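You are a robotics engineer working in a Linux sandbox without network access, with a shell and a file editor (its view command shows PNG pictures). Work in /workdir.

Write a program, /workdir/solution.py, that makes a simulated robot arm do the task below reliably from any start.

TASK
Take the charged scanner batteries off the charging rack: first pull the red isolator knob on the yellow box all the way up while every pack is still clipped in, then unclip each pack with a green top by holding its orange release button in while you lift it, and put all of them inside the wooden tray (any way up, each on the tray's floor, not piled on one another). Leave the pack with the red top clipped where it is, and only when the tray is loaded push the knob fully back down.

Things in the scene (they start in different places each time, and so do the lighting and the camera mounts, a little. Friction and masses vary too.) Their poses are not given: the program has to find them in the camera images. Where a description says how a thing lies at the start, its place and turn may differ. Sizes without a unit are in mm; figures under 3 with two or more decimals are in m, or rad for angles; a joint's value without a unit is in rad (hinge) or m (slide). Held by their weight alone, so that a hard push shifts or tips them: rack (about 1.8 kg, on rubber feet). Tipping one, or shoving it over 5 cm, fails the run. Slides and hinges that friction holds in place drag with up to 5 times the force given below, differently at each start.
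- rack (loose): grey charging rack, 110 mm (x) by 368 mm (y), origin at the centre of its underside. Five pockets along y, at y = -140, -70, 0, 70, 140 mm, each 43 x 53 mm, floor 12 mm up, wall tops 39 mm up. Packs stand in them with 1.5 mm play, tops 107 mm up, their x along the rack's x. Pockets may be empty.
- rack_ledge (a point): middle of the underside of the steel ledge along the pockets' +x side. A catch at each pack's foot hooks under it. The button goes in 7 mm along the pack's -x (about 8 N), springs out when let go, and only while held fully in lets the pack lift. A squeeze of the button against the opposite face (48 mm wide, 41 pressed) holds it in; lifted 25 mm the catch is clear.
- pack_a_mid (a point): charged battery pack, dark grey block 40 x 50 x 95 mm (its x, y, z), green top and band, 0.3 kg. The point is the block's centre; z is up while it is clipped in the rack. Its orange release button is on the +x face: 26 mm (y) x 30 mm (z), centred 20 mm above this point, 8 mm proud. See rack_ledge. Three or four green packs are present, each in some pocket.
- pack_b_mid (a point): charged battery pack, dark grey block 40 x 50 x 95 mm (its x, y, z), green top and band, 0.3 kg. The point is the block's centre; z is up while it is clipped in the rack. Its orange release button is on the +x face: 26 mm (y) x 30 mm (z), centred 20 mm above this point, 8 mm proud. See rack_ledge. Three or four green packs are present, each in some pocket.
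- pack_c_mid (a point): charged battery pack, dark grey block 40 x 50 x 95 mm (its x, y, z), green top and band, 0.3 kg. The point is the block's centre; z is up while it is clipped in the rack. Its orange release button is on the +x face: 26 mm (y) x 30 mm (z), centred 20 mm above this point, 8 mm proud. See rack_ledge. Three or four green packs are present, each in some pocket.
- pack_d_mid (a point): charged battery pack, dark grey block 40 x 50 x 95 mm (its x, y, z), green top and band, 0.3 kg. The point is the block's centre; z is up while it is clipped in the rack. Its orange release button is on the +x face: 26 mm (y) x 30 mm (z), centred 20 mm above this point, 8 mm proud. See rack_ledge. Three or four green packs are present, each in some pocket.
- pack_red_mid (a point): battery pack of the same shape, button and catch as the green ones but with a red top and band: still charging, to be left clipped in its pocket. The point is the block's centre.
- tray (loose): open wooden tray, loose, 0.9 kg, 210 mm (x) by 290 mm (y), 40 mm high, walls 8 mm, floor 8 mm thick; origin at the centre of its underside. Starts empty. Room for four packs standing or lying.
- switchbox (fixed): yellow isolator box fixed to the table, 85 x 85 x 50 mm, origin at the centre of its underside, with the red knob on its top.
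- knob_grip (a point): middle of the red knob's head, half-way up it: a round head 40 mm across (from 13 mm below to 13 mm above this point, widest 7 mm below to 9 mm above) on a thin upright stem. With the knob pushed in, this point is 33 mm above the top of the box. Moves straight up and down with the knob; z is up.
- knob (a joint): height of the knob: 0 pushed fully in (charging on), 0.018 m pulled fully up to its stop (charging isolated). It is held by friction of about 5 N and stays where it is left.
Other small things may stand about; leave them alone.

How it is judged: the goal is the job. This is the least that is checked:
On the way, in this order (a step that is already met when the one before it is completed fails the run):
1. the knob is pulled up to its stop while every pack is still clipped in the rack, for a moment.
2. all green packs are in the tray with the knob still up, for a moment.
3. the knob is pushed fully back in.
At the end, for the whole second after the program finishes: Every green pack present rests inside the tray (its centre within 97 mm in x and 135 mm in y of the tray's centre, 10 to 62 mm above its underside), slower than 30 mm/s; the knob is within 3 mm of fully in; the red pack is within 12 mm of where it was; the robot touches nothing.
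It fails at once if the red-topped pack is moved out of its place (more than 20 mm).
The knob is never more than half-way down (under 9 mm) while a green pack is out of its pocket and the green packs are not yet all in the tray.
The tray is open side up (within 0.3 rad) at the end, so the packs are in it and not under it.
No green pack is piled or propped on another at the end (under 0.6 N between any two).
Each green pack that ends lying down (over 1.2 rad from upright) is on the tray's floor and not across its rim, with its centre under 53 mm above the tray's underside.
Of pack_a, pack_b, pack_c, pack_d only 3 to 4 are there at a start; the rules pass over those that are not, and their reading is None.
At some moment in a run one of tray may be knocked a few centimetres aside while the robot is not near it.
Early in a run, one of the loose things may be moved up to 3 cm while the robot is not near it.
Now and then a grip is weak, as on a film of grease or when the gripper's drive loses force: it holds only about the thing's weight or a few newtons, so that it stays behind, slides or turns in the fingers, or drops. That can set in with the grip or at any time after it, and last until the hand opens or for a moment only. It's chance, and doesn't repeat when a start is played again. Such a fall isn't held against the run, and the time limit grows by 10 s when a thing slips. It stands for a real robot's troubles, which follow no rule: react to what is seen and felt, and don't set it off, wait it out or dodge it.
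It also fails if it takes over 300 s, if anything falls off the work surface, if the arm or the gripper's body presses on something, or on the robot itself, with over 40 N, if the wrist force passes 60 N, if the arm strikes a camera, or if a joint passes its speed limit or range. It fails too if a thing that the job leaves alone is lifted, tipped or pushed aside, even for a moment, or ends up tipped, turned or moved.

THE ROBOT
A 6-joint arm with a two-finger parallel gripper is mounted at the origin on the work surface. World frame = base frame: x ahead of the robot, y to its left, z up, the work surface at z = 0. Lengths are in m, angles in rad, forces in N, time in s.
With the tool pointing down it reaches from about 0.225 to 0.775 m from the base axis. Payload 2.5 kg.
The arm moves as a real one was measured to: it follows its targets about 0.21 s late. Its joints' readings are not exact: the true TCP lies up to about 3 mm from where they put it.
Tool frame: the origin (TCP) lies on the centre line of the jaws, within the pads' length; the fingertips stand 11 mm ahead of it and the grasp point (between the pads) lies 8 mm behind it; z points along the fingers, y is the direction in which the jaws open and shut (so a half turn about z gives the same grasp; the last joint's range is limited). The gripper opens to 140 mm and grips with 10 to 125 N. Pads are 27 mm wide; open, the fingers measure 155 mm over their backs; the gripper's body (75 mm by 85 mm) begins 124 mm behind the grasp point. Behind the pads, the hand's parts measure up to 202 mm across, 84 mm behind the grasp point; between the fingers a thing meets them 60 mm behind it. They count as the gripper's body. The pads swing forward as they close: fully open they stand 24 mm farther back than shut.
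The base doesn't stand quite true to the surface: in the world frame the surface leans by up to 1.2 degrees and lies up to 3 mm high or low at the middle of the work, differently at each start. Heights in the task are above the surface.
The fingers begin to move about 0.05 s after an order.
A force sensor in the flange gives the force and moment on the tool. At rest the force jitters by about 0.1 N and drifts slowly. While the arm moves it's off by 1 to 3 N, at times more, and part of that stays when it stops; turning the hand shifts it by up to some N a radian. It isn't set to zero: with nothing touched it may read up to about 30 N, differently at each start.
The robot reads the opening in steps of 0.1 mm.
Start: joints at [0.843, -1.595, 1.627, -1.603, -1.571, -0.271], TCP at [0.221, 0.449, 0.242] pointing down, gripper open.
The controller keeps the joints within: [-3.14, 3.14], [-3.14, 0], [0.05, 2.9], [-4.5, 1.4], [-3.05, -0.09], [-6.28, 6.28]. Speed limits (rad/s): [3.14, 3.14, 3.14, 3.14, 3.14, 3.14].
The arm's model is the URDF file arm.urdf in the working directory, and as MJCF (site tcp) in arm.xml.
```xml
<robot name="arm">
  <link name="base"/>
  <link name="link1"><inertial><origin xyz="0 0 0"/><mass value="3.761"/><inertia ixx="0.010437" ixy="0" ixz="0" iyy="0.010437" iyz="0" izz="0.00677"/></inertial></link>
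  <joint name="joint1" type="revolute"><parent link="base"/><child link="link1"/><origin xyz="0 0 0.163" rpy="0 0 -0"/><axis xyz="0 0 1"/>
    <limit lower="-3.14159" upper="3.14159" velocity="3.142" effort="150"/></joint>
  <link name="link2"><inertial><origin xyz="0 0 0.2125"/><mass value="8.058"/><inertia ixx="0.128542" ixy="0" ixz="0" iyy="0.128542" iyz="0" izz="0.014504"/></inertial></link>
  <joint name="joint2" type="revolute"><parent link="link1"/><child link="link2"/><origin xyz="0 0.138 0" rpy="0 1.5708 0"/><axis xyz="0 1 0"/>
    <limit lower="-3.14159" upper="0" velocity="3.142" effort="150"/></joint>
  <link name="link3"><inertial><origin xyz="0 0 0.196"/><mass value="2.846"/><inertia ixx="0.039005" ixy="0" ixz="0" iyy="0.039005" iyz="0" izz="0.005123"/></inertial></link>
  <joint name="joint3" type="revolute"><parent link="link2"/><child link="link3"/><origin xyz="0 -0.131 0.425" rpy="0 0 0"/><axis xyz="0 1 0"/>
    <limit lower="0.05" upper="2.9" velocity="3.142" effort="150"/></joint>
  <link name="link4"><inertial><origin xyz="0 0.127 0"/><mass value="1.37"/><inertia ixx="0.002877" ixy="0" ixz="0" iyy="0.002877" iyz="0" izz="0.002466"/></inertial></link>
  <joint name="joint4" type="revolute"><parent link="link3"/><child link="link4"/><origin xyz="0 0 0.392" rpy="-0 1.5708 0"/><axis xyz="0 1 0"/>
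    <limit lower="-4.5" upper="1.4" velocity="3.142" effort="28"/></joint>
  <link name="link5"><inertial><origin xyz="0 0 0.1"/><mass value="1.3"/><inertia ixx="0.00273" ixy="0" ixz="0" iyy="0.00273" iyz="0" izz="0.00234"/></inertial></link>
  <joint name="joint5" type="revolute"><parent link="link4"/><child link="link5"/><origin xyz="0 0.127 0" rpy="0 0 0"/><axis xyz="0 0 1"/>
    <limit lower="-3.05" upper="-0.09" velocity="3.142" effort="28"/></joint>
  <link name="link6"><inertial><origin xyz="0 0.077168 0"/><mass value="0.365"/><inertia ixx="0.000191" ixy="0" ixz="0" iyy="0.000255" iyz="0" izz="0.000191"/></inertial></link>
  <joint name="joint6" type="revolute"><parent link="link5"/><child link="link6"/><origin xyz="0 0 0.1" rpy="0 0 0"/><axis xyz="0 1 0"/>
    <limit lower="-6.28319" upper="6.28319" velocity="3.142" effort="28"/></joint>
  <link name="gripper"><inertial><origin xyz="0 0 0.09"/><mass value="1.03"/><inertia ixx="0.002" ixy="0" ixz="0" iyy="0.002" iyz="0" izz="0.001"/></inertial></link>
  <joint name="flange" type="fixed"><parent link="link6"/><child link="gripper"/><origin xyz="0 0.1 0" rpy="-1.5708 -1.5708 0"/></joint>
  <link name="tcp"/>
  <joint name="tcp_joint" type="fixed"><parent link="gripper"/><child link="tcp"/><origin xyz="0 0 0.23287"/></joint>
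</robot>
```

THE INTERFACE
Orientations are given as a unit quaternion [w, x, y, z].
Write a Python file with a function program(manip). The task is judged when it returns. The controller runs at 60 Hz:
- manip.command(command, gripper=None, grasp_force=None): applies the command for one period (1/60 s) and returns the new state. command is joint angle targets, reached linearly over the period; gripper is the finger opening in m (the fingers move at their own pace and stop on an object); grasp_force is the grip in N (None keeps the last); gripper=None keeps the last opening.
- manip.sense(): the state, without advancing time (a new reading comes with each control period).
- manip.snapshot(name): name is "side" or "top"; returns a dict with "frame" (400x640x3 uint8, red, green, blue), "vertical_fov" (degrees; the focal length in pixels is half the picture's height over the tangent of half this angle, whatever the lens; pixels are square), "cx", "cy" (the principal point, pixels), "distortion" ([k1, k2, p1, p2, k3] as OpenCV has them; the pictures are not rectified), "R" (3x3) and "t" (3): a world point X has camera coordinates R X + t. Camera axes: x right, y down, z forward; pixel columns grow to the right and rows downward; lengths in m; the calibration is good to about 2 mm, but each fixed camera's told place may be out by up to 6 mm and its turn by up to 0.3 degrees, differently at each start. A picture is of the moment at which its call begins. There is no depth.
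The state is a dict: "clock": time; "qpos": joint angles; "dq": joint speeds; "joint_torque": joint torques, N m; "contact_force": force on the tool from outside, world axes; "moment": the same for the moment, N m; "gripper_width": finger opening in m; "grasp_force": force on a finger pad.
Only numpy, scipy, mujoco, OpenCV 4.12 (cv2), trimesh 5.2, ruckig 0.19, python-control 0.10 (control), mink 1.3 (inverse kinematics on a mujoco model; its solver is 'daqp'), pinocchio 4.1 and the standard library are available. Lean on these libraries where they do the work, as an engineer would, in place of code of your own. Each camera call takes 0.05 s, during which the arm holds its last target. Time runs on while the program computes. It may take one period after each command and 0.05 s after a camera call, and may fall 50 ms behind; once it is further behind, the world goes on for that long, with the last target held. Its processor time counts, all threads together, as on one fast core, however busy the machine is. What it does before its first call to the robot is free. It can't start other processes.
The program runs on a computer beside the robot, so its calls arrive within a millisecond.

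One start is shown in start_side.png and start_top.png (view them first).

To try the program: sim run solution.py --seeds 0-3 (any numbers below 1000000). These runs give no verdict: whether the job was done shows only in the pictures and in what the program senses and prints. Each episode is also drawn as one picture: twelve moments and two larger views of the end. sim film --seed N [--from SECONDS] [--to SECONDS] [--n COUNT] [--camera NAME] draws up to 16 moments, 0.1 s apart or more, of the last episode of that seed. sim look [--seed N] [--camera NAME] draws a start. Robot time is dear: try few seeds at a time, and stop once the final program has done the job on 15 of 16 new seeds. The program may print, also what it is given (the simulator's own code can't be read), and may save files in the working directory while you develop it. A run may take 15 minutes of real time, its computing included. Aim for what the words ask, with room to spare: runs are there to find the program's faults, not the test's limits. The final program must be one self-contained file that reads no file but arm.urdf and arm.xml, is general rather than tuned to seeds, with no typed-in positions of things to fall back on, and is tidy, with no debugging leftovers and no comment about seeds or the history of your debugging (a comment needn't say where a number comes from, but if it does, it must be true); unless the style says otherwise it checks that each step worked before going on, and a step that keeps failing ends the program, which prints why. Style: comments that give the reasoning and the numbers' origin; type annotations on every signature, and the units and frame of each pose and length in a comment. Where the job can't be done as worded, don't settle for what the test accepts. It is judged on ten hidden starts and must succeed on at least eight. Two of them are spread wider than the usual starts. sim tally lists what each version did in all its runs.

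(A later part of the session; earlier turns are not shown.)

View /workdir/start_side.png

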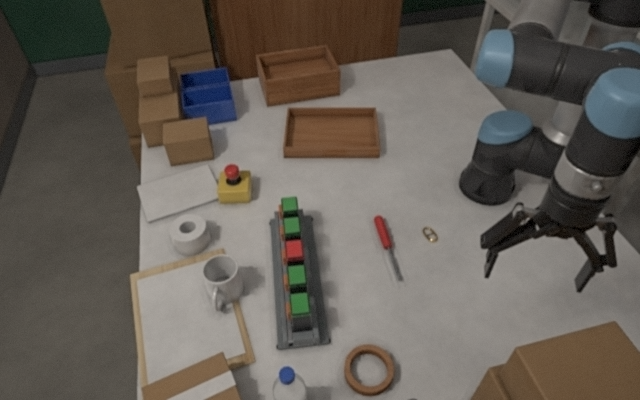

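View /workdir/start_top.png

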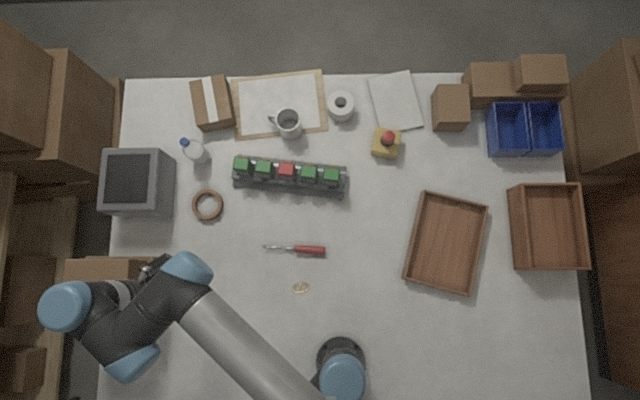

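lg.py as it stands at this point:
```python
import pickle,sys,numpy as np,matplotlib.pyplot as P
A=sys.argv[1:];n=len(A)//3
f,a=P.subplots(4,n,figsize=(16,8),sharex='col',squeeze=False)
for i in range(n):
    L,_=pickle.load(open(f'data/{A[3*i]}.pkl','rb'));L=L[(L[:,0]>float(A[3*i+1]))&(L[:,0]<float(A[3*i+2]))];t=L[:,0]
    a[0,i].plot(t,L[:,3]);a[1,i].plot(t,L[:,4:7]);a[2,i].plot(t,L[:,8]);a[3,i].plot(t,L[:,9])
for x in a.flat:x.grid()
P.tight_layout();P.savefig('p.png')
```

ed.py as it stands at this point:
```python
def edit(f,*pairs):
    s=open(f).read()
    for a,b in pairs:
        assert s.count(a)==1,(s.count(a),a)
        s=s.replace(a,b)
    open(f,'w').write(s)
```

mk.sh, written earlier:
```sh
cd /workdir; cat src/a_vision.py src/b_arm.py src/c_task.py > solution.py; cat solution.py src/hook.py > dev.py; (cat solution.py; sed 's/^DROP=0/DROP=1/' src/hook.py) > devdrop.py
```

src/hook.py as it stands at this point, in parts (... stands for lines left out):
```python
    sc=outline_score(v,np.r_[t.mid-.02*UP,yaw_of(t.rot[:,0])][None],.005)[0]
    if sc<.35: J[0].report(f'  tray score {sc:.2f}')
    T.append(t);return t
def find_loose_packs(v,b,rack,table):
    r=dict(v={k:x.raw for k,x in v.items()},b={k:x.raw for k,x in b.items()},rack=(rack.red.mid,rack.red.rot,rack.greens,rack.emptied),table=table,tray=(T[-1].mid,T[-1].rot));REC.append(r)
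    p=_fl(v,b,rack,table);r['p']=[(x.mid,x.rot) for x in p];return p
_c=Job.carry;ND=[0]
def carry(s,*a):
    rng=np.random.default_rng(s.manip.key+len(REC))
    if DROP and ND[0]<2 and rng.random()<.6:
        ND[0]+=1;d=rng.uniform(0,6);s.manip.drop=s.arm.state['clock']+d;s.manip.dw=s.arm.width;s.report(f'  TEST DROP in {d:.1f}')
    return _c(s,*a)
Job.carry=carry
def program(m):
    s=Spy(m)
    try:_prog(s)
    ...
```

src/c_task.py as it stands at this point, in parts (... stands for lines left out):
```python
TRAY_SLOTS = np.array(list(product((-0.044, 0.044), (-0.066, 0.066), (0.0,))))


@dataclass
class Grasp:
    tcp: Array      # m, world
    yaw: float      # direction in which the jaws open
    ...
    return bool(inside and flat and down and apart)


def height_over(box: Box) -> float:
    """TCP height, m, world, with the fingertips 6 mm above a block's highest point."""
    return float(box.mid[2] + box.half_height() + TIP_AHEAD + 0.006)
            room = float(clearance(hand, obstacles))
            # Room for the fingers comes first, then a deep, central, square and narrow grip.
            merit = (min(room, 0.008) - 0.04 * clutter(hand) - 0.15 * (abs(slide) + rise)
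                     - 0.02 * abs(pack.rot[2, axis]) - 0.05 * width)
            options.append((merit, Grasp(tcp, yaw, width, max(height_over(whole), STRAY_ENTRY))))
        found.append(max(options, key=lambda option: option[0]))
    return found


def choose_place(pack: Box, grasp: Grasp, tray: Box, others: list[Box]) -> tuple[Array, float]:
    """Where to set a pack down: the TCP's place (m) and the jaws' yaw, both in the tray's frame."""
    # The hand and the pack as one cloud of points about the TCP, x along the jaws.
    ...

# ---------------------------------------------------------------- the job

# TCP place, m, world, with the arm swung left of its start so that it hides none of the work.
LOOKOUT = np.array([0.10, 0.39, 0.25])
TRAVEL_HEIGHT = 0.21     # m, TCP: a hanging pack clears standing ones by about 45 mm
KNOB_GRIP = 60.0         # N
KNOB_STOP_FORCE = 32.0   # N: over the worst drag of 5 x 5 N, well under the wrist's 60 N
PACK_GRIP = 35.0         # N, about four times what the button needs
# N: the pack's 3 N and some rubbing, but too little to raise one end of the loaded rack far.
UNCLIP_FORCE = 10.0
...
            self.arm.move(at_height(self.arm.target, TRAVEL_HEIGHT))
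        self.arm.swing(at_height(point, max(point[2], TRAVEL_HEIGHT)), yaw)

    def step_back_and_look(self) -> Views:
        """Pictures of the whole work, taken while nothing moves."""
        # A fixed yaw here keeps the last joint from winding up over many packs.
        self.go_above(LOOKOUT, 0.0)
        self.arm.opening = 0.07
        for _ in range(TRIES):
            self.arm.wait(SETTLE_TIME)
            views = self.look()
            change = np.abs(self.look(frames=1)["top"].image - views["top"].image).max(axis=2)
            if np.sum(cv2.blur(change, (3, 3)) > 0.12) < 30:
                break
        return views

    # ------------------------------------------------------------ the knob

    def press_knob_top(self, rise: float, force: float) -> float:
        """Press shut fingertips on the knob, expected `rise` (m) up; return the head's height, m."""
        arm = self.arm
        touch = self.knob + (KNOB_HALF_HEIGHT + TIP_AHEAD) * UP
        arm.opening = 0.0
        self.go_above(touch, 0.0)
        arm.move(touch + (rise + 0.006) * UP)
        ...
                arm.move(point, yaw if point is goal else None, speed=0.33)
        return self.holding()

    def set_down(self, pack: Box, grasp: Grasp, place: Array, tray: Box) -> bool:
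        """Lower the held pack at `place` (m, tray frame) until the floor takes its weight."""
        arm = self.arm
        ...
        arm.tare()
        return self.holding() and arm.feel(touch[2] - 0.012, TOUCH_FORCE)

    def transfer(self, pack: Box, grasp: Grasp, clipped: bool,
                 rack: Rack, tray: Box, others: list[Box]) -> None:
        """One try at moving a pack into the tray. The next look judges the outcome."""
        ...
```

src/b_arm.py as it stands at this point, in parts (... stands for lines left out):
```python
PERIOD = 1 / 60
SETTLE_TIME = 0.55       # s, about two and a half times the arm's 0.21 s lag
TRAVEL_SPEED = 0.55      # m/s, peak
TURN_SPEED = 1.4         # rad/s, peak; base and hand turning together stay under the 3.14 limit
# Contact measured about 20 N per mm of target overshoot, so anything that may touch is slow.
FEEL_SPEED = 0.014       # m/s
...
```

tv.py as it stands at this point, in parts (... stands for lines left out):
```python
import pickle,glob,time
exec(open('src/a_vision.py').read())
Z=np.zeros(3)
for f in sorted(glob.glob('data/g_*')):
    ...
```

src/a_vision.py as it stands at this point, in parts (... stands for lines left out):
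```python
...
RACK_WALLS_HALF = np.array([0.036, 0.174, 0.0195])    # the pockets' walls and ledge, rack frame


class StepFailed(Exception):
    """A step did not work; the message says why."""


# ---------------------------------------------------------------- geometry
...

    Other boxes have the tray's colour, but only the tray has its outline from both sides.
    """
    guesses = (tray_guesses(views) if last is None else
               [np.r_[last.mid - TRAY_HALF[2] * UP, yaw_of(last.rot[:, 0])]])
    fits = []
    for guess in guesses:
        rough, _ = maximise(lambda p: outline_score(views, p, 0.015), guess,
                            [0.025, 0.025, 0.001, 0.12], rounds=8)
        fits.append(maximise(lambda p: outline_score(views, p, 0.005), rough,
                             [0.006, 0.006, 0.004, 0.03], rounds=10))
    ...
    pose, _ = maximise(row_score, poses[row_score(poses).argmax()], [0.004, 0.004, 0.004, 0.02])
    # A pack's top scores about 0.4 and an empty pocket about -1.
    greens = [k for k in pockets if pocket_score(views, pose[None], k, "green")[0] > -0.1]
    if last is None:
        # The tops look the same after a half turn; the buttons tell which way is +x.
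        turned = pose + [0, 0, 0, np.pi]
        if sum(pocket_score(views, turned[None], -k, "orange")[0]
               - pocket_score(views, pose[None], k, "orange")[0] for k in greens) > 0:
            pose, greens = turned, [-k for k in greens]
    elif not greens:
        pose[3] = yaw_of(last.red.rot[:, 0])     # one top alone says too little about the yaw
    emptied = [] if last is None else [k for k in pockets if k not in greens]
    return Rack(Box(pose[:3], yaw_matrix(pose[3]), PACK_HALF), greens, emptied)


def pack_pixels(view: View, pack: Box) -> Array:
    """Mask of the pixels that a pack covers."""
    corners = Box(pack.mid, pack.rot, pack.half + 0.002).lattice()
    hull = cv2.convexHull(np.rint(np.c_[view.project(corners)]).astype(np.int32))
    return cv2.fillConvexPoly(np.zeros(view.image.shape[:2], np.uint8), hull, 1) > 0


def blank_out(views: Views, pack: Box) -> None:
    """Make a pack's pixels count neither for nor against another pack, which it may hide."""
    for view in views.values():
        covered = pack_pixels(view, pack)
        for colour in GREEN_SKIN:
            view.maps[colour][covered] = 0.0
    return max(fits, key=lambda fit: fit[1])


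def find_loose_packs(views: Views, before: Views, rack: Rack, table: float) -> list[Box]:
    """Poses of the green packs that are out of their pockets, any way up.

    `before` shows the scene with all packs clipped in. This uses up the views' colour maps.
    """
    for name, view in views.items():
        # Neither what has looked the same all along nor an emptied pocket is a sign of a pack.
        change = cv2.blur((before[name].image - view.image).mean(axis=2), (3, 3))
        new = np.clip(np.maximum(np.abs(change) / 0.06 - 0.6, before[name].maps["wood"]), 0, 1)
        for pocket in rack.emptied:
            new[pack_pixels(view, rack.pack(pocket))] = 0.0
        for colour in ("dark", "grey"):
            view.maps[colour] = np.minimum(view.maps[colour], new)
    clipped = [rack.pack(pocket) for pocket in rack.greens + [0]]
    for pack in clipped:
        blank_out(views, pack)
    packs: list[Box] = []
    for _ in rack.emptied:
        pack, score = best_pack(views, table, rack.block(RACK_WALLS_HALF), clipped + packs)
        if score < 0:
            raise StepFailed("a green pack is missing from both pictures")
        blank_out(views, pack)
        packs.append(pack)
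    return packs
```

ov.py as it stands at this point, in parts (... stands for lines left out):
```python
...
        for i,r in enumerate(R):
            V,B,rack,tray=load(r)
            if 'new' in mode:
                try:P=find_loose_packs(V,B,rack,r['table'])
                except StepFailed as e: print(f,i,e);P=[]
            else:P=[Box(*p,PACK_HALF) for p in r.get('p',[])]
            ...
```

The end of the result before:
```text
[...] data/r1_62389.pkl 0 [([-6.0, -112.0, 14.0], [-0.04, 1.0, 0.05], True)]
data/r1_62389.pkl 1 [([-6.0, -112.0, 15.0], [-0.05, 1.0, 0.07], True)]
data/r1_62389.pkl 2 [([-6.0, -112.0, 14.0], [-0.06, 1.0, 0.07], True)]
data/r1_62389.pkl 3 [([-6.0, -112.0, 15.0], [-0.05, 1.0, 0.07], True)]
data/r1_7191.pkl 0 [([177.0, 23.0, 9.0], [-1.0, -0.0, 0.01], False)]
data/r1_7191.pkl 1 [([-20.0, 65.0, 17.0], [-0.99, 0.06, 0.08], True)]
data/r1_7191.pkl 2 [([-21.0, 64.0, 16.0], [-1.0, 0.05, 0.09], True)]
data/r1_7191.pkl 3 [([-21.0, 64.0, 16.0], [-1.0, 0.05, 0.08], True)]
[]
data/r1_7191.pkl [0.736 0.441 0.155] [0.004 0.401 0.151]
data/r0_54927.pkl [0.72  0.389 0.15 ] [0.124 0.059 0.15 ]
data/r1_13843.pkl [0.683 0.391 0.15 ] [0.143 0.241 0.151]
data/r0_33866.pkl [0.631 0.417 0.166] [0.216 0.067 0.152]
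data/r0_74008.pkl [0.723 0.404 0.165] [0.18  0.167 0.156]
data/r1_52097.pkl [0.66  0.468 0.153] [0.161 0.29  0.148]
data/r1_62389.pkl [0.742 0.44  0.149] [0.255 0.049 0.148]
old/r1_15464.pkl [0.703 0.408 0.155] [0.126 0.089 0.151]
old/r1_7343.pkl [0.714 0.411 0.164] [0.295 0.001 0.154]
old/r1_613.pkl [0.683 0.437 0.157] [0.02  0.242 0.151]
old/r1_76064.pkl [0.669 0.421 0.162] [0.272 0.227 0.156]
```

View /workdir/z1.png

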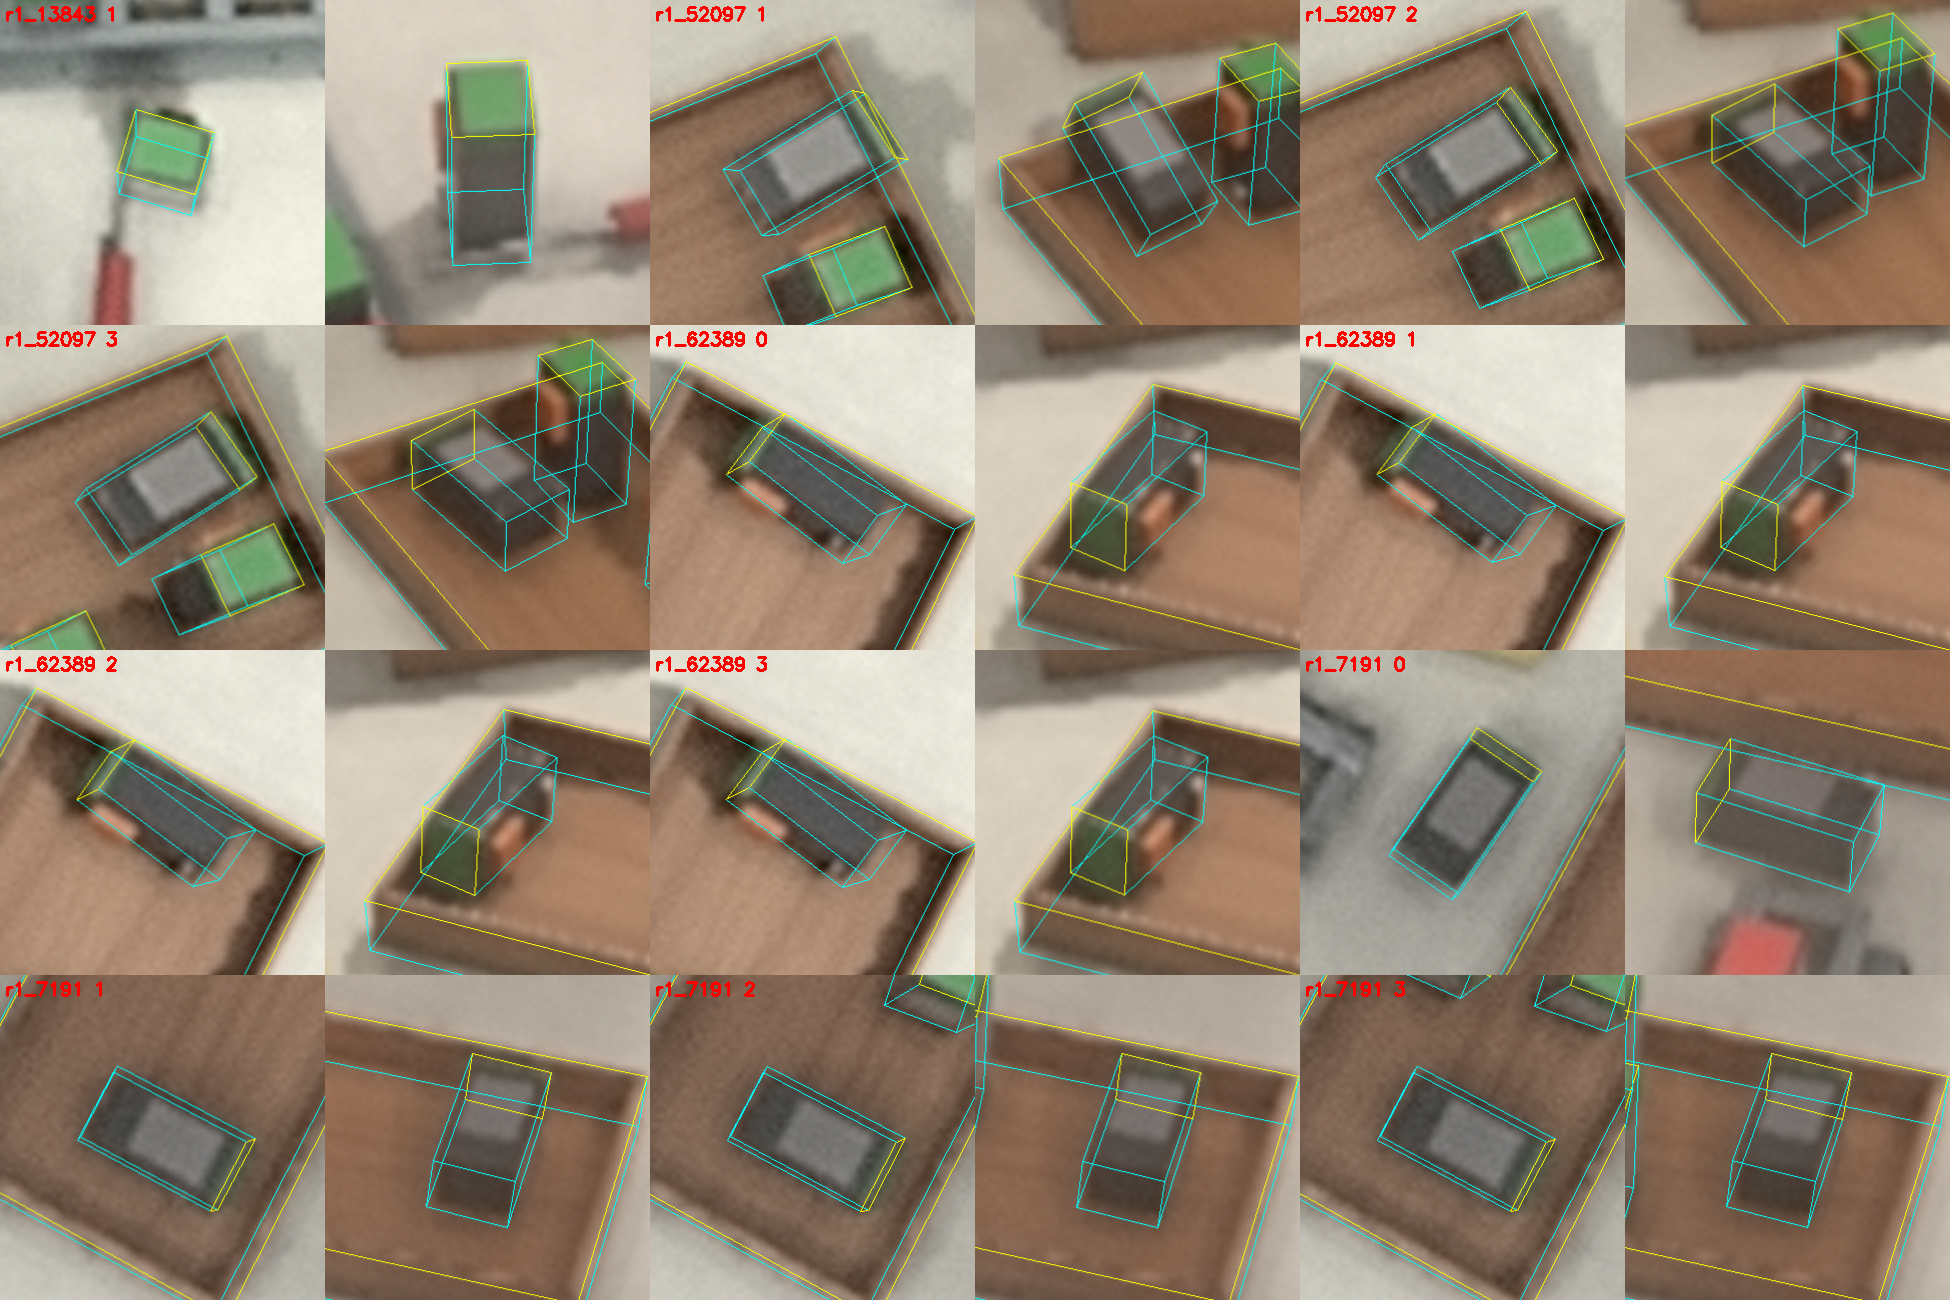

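```bash
cd /workdir; python3 lg.py r1_62389 62 68 r1_52097 84 92
```

View /workdir/p.png

View /workdir/pics/part_0_4.png

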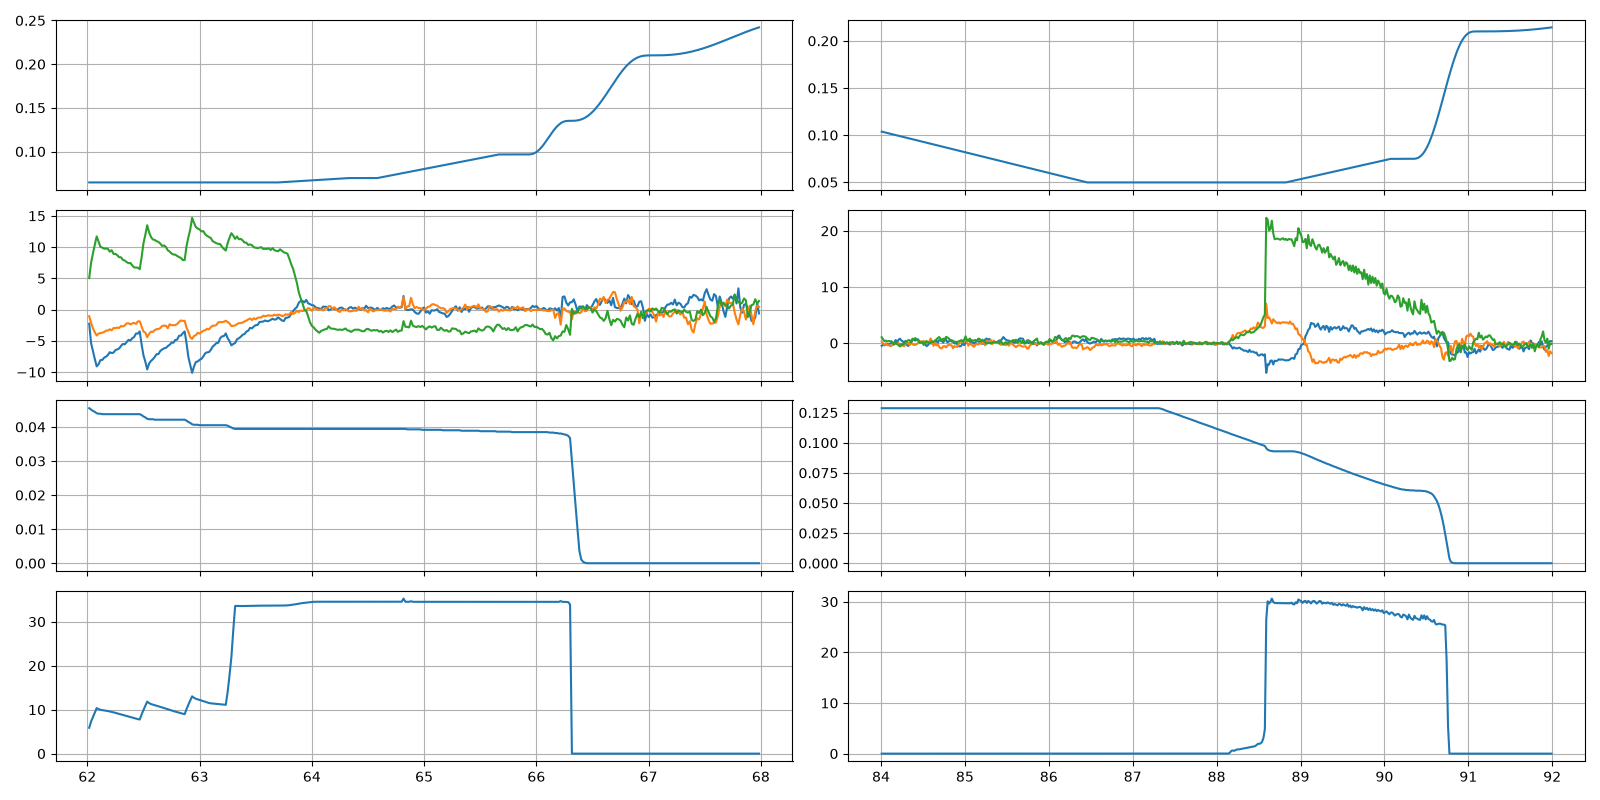

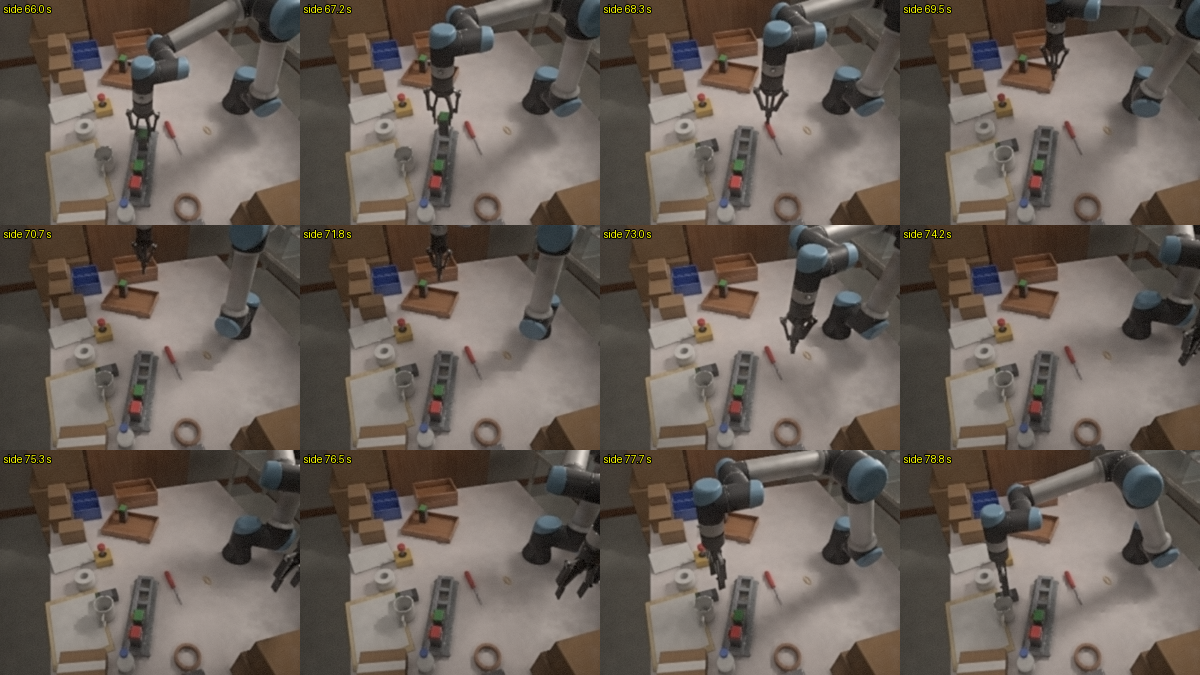

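```bash
cd /workdir; python3 - <<'E'
from ed import edit
s=open('src/c_task.py').read()
a=s.index('    def carry(');b=s.index('    def set_down(')
s=s[:a]+'''    def leave_rack(self, rack: Rack) -> None:
        """Back out toward the base as low as is safe: a fall onto the rack bounces far."""
        arm = self.arm
        # At this height even a pack that has slid down to the fingertips clears the walls.
        clear = height_over(rack.block(RACK_WALLS_HALF)) + 2 * PACK_HALF[2]
        outward = rack.red.rot[:, 0] * np.sign(rack.red.rot[:, 0] @ rack.red.mid)
        arm.move(at_height(arm.target, clear), speed=CARRY_SPEED)
        arm.move(at_height(arm.target - 0.10 * outward, TRAVEL_HEIGHT), speed=CARRY_SPEED)

    def carry(self, goal: Array, yaw: float) -> bool:
        """Take the held pack to `goal` (m, world); False if it is lost on the way."""
        arm = self.arm
        start, knob = at_height(arm.target, TRAVEL_HEIGHT), at_height(self.knob, TRAVEL_HEIGHT)
        way = [start]
        # Pass on the near side of the knob, which a falling pack would push in ...
        passing = nearest_between(start, goal, knob)
        if passing is not None and np.linalg.norm(passing - knob) < 0.11:
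            way.append(knob - 0.14 * heading(yaw_of(knob)))
        # ... and far enough from the base that a fallen pack stays within reach.
        passing = nearest_between(way[-1], goal, TRAVEL_HEIGHT * UP)
        if passing is not None and np.linalg.norm(passing[:2]) < REACH[0] + 0.09:
            way.append(at_height((REACH[0] + 0.17) * heading(yaw_of(passing)), TRAVEL_HEIGHT))
        for point in way + [goal]:
            if self.holding():
                arm.move(point, yaw if point is goal else None, speed=CARRY_SPEED)
        return self.holding()

'''+s[b:]
a=s.index('    def transfer(');b=s.index('def program(')
s=s[:a]+'''    def deliver(self, pack: Box, grasp: Grasp, scene: Scene) -> bool:
        """Bring the held pack to a free place in the tray; True if it is felt to land."""
        arm = self.arm
        flip = arm.yaw - grasp.yaw      # the hand may have taken the grasp a half turn round
        tray, others = scene.tray, scene.loose_but(pack)
        for _ in range(TRIES):
            place, place_yaw = choose_place(pack, grasp, tray, others)
            yaw = arm.yaw + yaw_of(tray.rot @ heading(place_yaw + flip - arm.yaw))
            if not self.carry(at_height(tray.mid + tray.rot @ place, TRAVEL_HEIGHT), yaw):
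                return False
            planned, tray = tray, find_tray(self.look(frames=1), tray)
            if np.linalg.norm((tray.lattice() - planned.lattice())[:, :2], axis=1).max() < 0.012:
                return self.set_down(pack, grasp, place, planned)
            self.report("the tray has moved")
            if others:
                # A knock can shift or topple the packs in it, which the arm hides from here.
                if not self.carry(LOOKOUT, 0.0):
                    return False
                scene = survey(self.still_look(), scene, in_hand=1)
                tray, others = scene.tray, scene.loose
        raise StepFailed("the tray keeps moving")

    def transfer(self, pack: Box, grasp: Grasp, in_pocket: bool, scene: Scene) -> None:
        """One try at moving a pack into the tray. The next look judges the outcome."""
        if not self.reach_for(grasp):
            return
        lifted = self.unclip(pack, grasp) if in_pocket else self.pick_up(grasp)
        if lifted and in_pocket:
            self.leave_rack(scene.rack)
        if lifted and not self.deliver(pack, grasp, scene):
            self.report("the pack was not felt to land" if self.holding() else "the pack slipped out")
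        self.arm.wait(0.15)
        self.let_go(grasp)

    def load_tray(self) -> None:
        """Move packs until a look shows every green one stowed in the tray."""
        views = self.step_back_and_look()
        scene = Scene(views, find_rack(views), find_tray(views), [])
        total = len(scene.rack.greens)
        if total not in (3, 4):
            raise StepFailed(f"{total} green packs are seen in the rack, not three or four")
        most_stowed = failures = 0
        while most_stowed < total:
            if failures > TRIES:
                raise StepFailed(f"{failures} tries in a row put no further pack in the tray")
            self.transfer(*choose_pack(scene, self.knob, failures), scene)
            scene = survey(self.step_back_and_look(), scene)
            astray = len(find_strays(scene))
            stowed = len(scene.loose) - astray
            self.report(f"{stowed} of {total} packs in the tray, {astray} astray")
            failures = 0 if stowed > most_stowed else failures + 1
            most_stowed = max(most_stowed, stowed)


'''+s[b:]
open('src/c_task.py','w').write(s)
edit('src/c_task.py',
('0.02 * abs(pack.rot[2, axis]) -','0.06 * pack.rot[2, axis] ** 2 -'),
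('''def height_over(''','''def find_strays(scene: Scene) -> list[Box]:
    """The packs that are out of their pockets but not stowed."""
    return [pack for pack in scene.loose if not is_stowed(pack, scene.loose_but(pack), scene.tray)]


def height_over('''),
('''def choose_place(''','''def choose_pack(scene: Scene, knob: Array, failures: int) -> tuple[Box, Grasp, bool]:
    """The next pack to move (strays first), its grasp, and whether it stands in a pocket.

    `knob` is the pushed-in head, m, world.
    """
    rack, strays = scene.rack, find_strays(scene)
    if not strays:
        pack = min(map(rack.pack, rack.greens), key=lambda p: np.linalg.norm(p.mid - scene.tray.mid))
        return pack, button_grasp(pack), True
    for pack in strays:
        # One that fell back may stand high in a pocket, its catch resting on the ledge.
        offset = rack.red.local(pack.mid)
        seat = rack.pack(round(offset[1] / POCKET_PITCH))
        if (pack.rot[2, 2] > 0.97 and np.linalg.norm((pack.mid - seat.mid)[:2]) < 0.008
                and -0.006 < offset[2] < 0.03):
            pack.mid, pack.rot = at_height(seat.mid, pack.mid[2]), seat.rot
            return pack, button_grasp(pack), True
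    # The switch box's turn is not known: a 120 mm square holds it at any turn.
    fixed = [Box(knob - (KNOB_HEIGHT - 0.025) * UP, np.eye(3), np.array([0.06, 0.06, 0.025])),
             Box(knob, np.eye(3), np.array([0.025, 0.025, 0.035])),
             rack.block(RACK_BASE_HALF), rack.block(RACK_WALLS_HALF), *tray_walls(scene.tray),
             *(with_button(rack.pack(pocket)) for pocket in rack.greens + [0])]
    clutter = clutter_gauge(scene.before)
    options = [(merit, pack, grasp) for pack in strays for merit, grasp in
               loose_grasps(pack, fixed + [with_button(p) for p in scene.loose_but(pack)], clutter)]
    options.sort(key=lambda option: -option[0])
    # After two failures, take turns with the other grasps that are nearly as good.
    options = [option for option in options if option[0] > options[0][0] - 0.02]
    _, pack, grasp = options[max(failures - 2, 0) % len(options)]
    return pack, grasp, False


def choose_place('''),
('''KNOB_GRIP =''','''CARRY_SPEED = 0.33       # m/s, peak: a pack that falls 15 cm at this speed flies 6 cm
KNOB_GRIP ='''),
('''    def step_back_and_look(self) -> Views:
        """Pictures of the whole work, taken while nothing moves."""
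        # A fixed yaw here keeps the last joint from winding up over many packs.
        self.go_above(LOOKOUT, 0.0)
        self.arm.opening = 0.07
''','''    def still_look(self) -> Views:
        """Pictures taken while nothing moves; a knock in mid-look would blur them."""
'''),
('''                break
        return views
''','''                break
        return views

    def step_back_and_look(self) -> Views:
        # The same yaw and opening each time keep the pictures alike and the last joint unwound.
        self.go_above(LOOKOUT, 0.0)
        self.arm.opening = 0.07
        return self.still_look()
'''),
('''# TCP place, m, world, with the arm swung left of its start so that it hides none of the work.
LOOKOUT = np.array([0.10, 0.39, 0.25])
''',''),
)
edit('src/b_arm.py',('TURN_SPEED = 1.4 ','TURN_SPEED = 1.2 '))
edit('src/a_vision.py',
('''

class StepFailed''','''
# TCP place, m, world, with the arm swung left of its start so that it hides none of the work.
LOOKOUT = np.array([0.10, 0.39, 0.25])


class StepFailed'''),
('''@dataclass
class Box:''','''def nearest_between(start: Array, end: Array, point: Array) -> Optional[Array]:
    """The place on a line that is nearest to `point`, or None if that is at one of its ends."""
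    line = end - start
    along = (point - start) @ line
    return start + along / (line @ line) * line if 0 < along < line @ line else None


@dataclass
class Box:'''),
('''    guesses = (tray_guesses(views) if last is None else
               [np.r_[last.mid - TRAY_HALF[2] * UP, yaw_of(last.rot[:, 0])]])
''','''    if last is None:
        guesses = tray_guesses(views)
    else:
        # Start from where it was, and from the best match within a knock of up to 12 cm.
        unmoved = np.r_[last.mid - TRAY_HALF[2] * UP, yaw_of(last.rot[:, 0])]
        knocked = unmoved + np.mgrid[-0.12:0.12:13j, -0.12:0.12:13j, 0:1, -0.5:0.5:7j].reshape(4, -1).T
        guesses = [unmoved, knocked[outline_score(views, knocked, 0.018).argmax()]]
'''),('[0.025, 0.025, 0.001, 0.12]','[0.015, 0.015, 0.001, 0.08]'),
('rack: Rack, table: float) -> list[Box]:\n    """Poses of the green packs that are out','rack: Rack, table: float, count: int) -> list[Box]:\n    """Poses of `count` green packs that are out'),
('''    `before` shows the scene with all packs clipped in. This uses up the views' colour maps.
''','''    `before` shows all packs clipped in, and `table` is the surface's height, m. The arm is
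    at LOOKOUT. This uses up the views' colour maps.
'''),
('''    for pack in clipped:
        blank_out(views, pack)
''','''    hand = Box(LOOKOUT + 0.03 * UP, np.eye(3), np.array([0.075, 0.05, 0.11]))    # with any pack in it
    for box in clipped + [hand]:
        blank_out(views, box)
'''),
('for _ in rack.emptied:','for _ in range(count):'),
('''def pack_pixels(view: View, pack: Box) -> Array:
    """Mask of the pixels that a pack covers."""
    corners = Box(pack.mid, pack.rot, pack.half + 0.002)''','''def covered_pixels(view: View, box: Box) -> Array:
    """Mask of the pixels that a block covers."""
    corners = Box(box.mid, box.rot, box.half + 0.002)'''),
('''def blank_out(views: Views, pack: Box) -> None:
    """Make a pack's pixels count neither for nor against another pack,''','''def blank_out(views: Views, box: Box) -> None:
    """Make a block's pixels count neither for nor against a pack,'''),
('pack_pixels(view, pack)','covered_pixels(view, box)'),('new[pack_pixels','new[covered_pixels'),
('''        packs.append(pack)
    return packs
''','''        packs.append(pack)
    return packs


@dataclass
class Scene:
    """Where the loose things were at the last look."""
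    before: Views       # the pictures taken while all packs were clipped in
    rack: Rack
    tray: Box
    loose: list[Box]    # the green packs out of their pockets, stowed or not

    def loose_but(self, pack: Box) -> list[Box]:
        return [other for other in self.loose if other is not pack]


def survey(views: Views, last: Scene, in_hand: int = 0) -> Scene:
    """Find the rack, the tray and every unclipped pack but the number `in_hand` anew."""
    rack, tray = find_rack(views, last.rack), find_tray(views, last.tray)
    table = min(tray.mid[2] - TRAY_HALF[2], rack.red.mid[2] - CLIPPED_HEIGHT)
    loose = find_loose_packs(views, last.before, rack, table, len(rack.emptied) - in_hand)
    return Scene(last.before, rack, tray, loose)
'''))
edit('src/hook.py',('def find_loose_packs(v,b,rack,table)','def find_loose_packs(v,b,rack,table,n)'),('table=table','table=table,n=n'),('rack,table);','rack,table,n);'),
('_c=Job.carry','_c=Job.leave_rack'),('Job.carry=carry','Job.leave_rack=carry'),('uniform(0,6)','uniform(0,1)**1.5*5'))
edit('ov.py',("rack,r['table'])","rack,r['table'],r.get('n',len(rack.emptied)))"))
E
sh mk.sh; mv data/r1_* data/r0_* old/; sim run devdrop.py --seeds 12-15;  OMP_NUM_THREADS=1 python3 ov.py odd data/r1_*
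```

View /workdir/z1.png

```text
seed 12: ran (174.91 s, 8.61 s of it while the program computed)
  peaks (forces smoothed over 0.04 s; joint_speed as a share of its limit): {'wrist_N': 35.41, 'joint_speed': 0.67}
  printed:
     24.5 s: the knob is up
     39.8 s:   TEST DROP in 4.8
     49.7 s: 1 of 4 packs in the tray, 0 astray
     61.4 s:   TEST DROP in 0.1
     62.5 s: the pack slipped out
     66.4 s: 1 of 4 packs in the tray, 1 astray
     79.0 s: the grip is weak
     85.2 s: 1 of 4 packs in the tray, 1 astray
    109.6 s: 2 of 4 packs in the tray, 0 astray
    134.8 s: 3 of 4 packs in the tray, 0 astray
    160.6 s: 4 of 4 packs in the tray, 0 astray
    173.3 s: the knob is down
    key 65643 shifts {'top': array([ 2., -2.,  1.]), 'side': array([-4., -2.,  2.])}
seed 13: ran (142.72 s, 4.77 s of it while the program computed)
  peaks (forces smoothed over 0.04 s; joint_speed as a share of its limit): {'wrist_N': 36.96, 'joint_speed': 0.63}
  printed:
     25.6 s: the knob is up
     40.4 s:   TEST DROP in 2.0
     44.8 s: the pack slipped out
     50.7 s: 0 of 3 packs in the tray, 1 astray
     67.1 s:   tray moved [ 15. -34.   0.]
     67.1 s: the tray has moved
     79.2 s:   tray moved [ 15. -35.   1.]
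     79.2 s: 1 of 3 packs in the tray, 0 astray
     95.4 s:   tray score 0.34
    106.0 s:   tray score 0.34
    106.0 s: 2 of 3 packs in the tray, 0 astray
    118.0 s:   TEST DROP in 4.1
    123.4 s: the pack slipped out
    129.4 s:   tray score 0.33
    129.4 s: 3 of 3 packs in the tray, 0 astray
    141.1 s: the knob is down
    key 42331 shifts {'top': array([-9., -3., -3.]), 'side': array([ 1.,  2., -2.])}
seed 14: ran (141.32 s, 6.67 s of it while the program computed)
  peaks (forces smoothed over 0.04 s; joint_speed as a share of its limit): {'wrist_N': 35.62, 'joint_speed': 0.38}
  printed:
     24.9 s: the knob is up
     54.1 s: 1 of 4 packs in the tray, 0 astray
     79.8 s: 2 of 4 packs in the tray, 0 astray
     95.5 s:   tray moved [-0. -4. -2.]
    105.6 s: 3 of 4 packs in the tray, 0 astray
    117.9 s:   TEST DROP in 3.6
    122.2 s: the pack slipped out
    127.2 s: 4 of 4 packs in the tray, 0 astray
    139.7 s: the knob is down
    key 14625 shifts {'top': array([ 2., -4.,  1.]), 'side': array([-4.,  1., -1.])}
seed 15: ran (173.32 s, 6.38 s of it while the program computed)
  peaks (forces smoothed over 0.04 s; joint_speed as a share of its limit): {'wrist_N': 36.31, 'joint_speed': 0.71}
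  printed:
     25.4 s: the knob is up
     40.5 s:   TEST DROP in 1.3
     44.7 s: the pack slipped out
     50.7 s:   tray moved [-71. -13.  -0.]
     50.7 s: 0 of 3 packs in the tray, 1 astray
     69.2 s:   tray moved [ 0. -1.  9.]
     81.5 s: 1 of 3 packs in the tray, 0 astray
     92.9 s:   TEST DROP in 0.9
     97.5 s: the pack slipped out
    103.4 s: 1 of 3 packs in the tray, 1 astray
    121.4 s:   tray moved [-0. -1.  9.]
    132.7 s: 2 of 3 packs in the tray, 0 astray
    149.0 s:   tray moved [-0. -1. 10.]
    149.0 s:   tray score 0.34
    159.6 s: 3 of 3 packs in the tray, 0 astray
    171.7 s: the knob is down
    key 28888 shifts {'top': array([-1., -2., -0.]), 'side': array([ 4., -1.,  1.])}
seed 12 drawn, picture: /workdir/pics/film_21_12.png
seed 13 drawn, picture: /workdir/pics/film_21_13.png
seed 14 drawn, picture: /workdir/pics/film_21_14.png
seed 15 drawn, picture: /workdir/pics/film_21_15.png
4 run
data/r1_14625.pkl 3 [([36.0, -59.0, 17.0], [0.99, 0.09, -0.05], True)]
data/r1_28888.pkl 0 [([669.0, 1.0, 19.0], [-1.0, 0.02, 0.1], False)]
data/r1_28888.pkl 1 [([-48.0, -36.0, 16.0], [-0.99, 0.03, -0.11], True)]
data/r1_28888.pkl 2 [([462.0, 60.0, 11.0], [-0.03, 1.0, -0.02], False), ([-48.0, -38.0, 17.0], [-1.0, -0.04, -0.03], True)]
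data/r1_28888.pkl 3 [([-22.0, 72.0, 17.0], [0.0, 1.0, 0.0], True), ([-49.0, -36.0, 16.0], [-0.99, 0.04, -0.12], True)]
data/r1_28888.pkl 4 [([-22.0, 71.0, 17.0], [-0.0, 1.0, -0.0], True), ([-44.0, -34.0, 12.0], [-1.0, -0.0, -0.0], True)]
data/r1_42331.pkl 0 [([279.0, -116.0, 5.0], [1.0, 0.02, 0.07], False)]
data/r1_42331.pkl 1 [([-28.0, 71.0, 18.0], [1.0, -0.02, -0.06], True)]
data/r1_42331.pkl 2 [([-28.0, 72.0, 19.0], [1.0, -0.03, -0.08], True)]
data/r1_42331.pkl 3 [([-55.0, -33.0, 12.0], [-0.0, 1.0, 0.0], True), ([-24.0, 82.0, 18.0], [1.0, -0.01, -0.07], True)]
data/r1_65643.pkl 1 [([308.0, -118.0, 23.0], [-0.85, 0.08, -0.52], False)]
data/r1_65643.pkl 2 [([311.0, -121.0, 21.0], [-0.84, 0.09, -0.54], False)]
data/r1_65643.pkl 3 [([-32.0, -27.0, 9.0], [-1.0, -0.01, 0.02], True)]
data/r1_65643.pkl 4 [([-31.0, -27.0, 12.0], [-1.0, -0.01, 0.05], True)]
data/r1_65643.pkl 5 [([-32.0, -30.0, -8.0], [-1.0, -0.0, -0.0], True)]
[]
```

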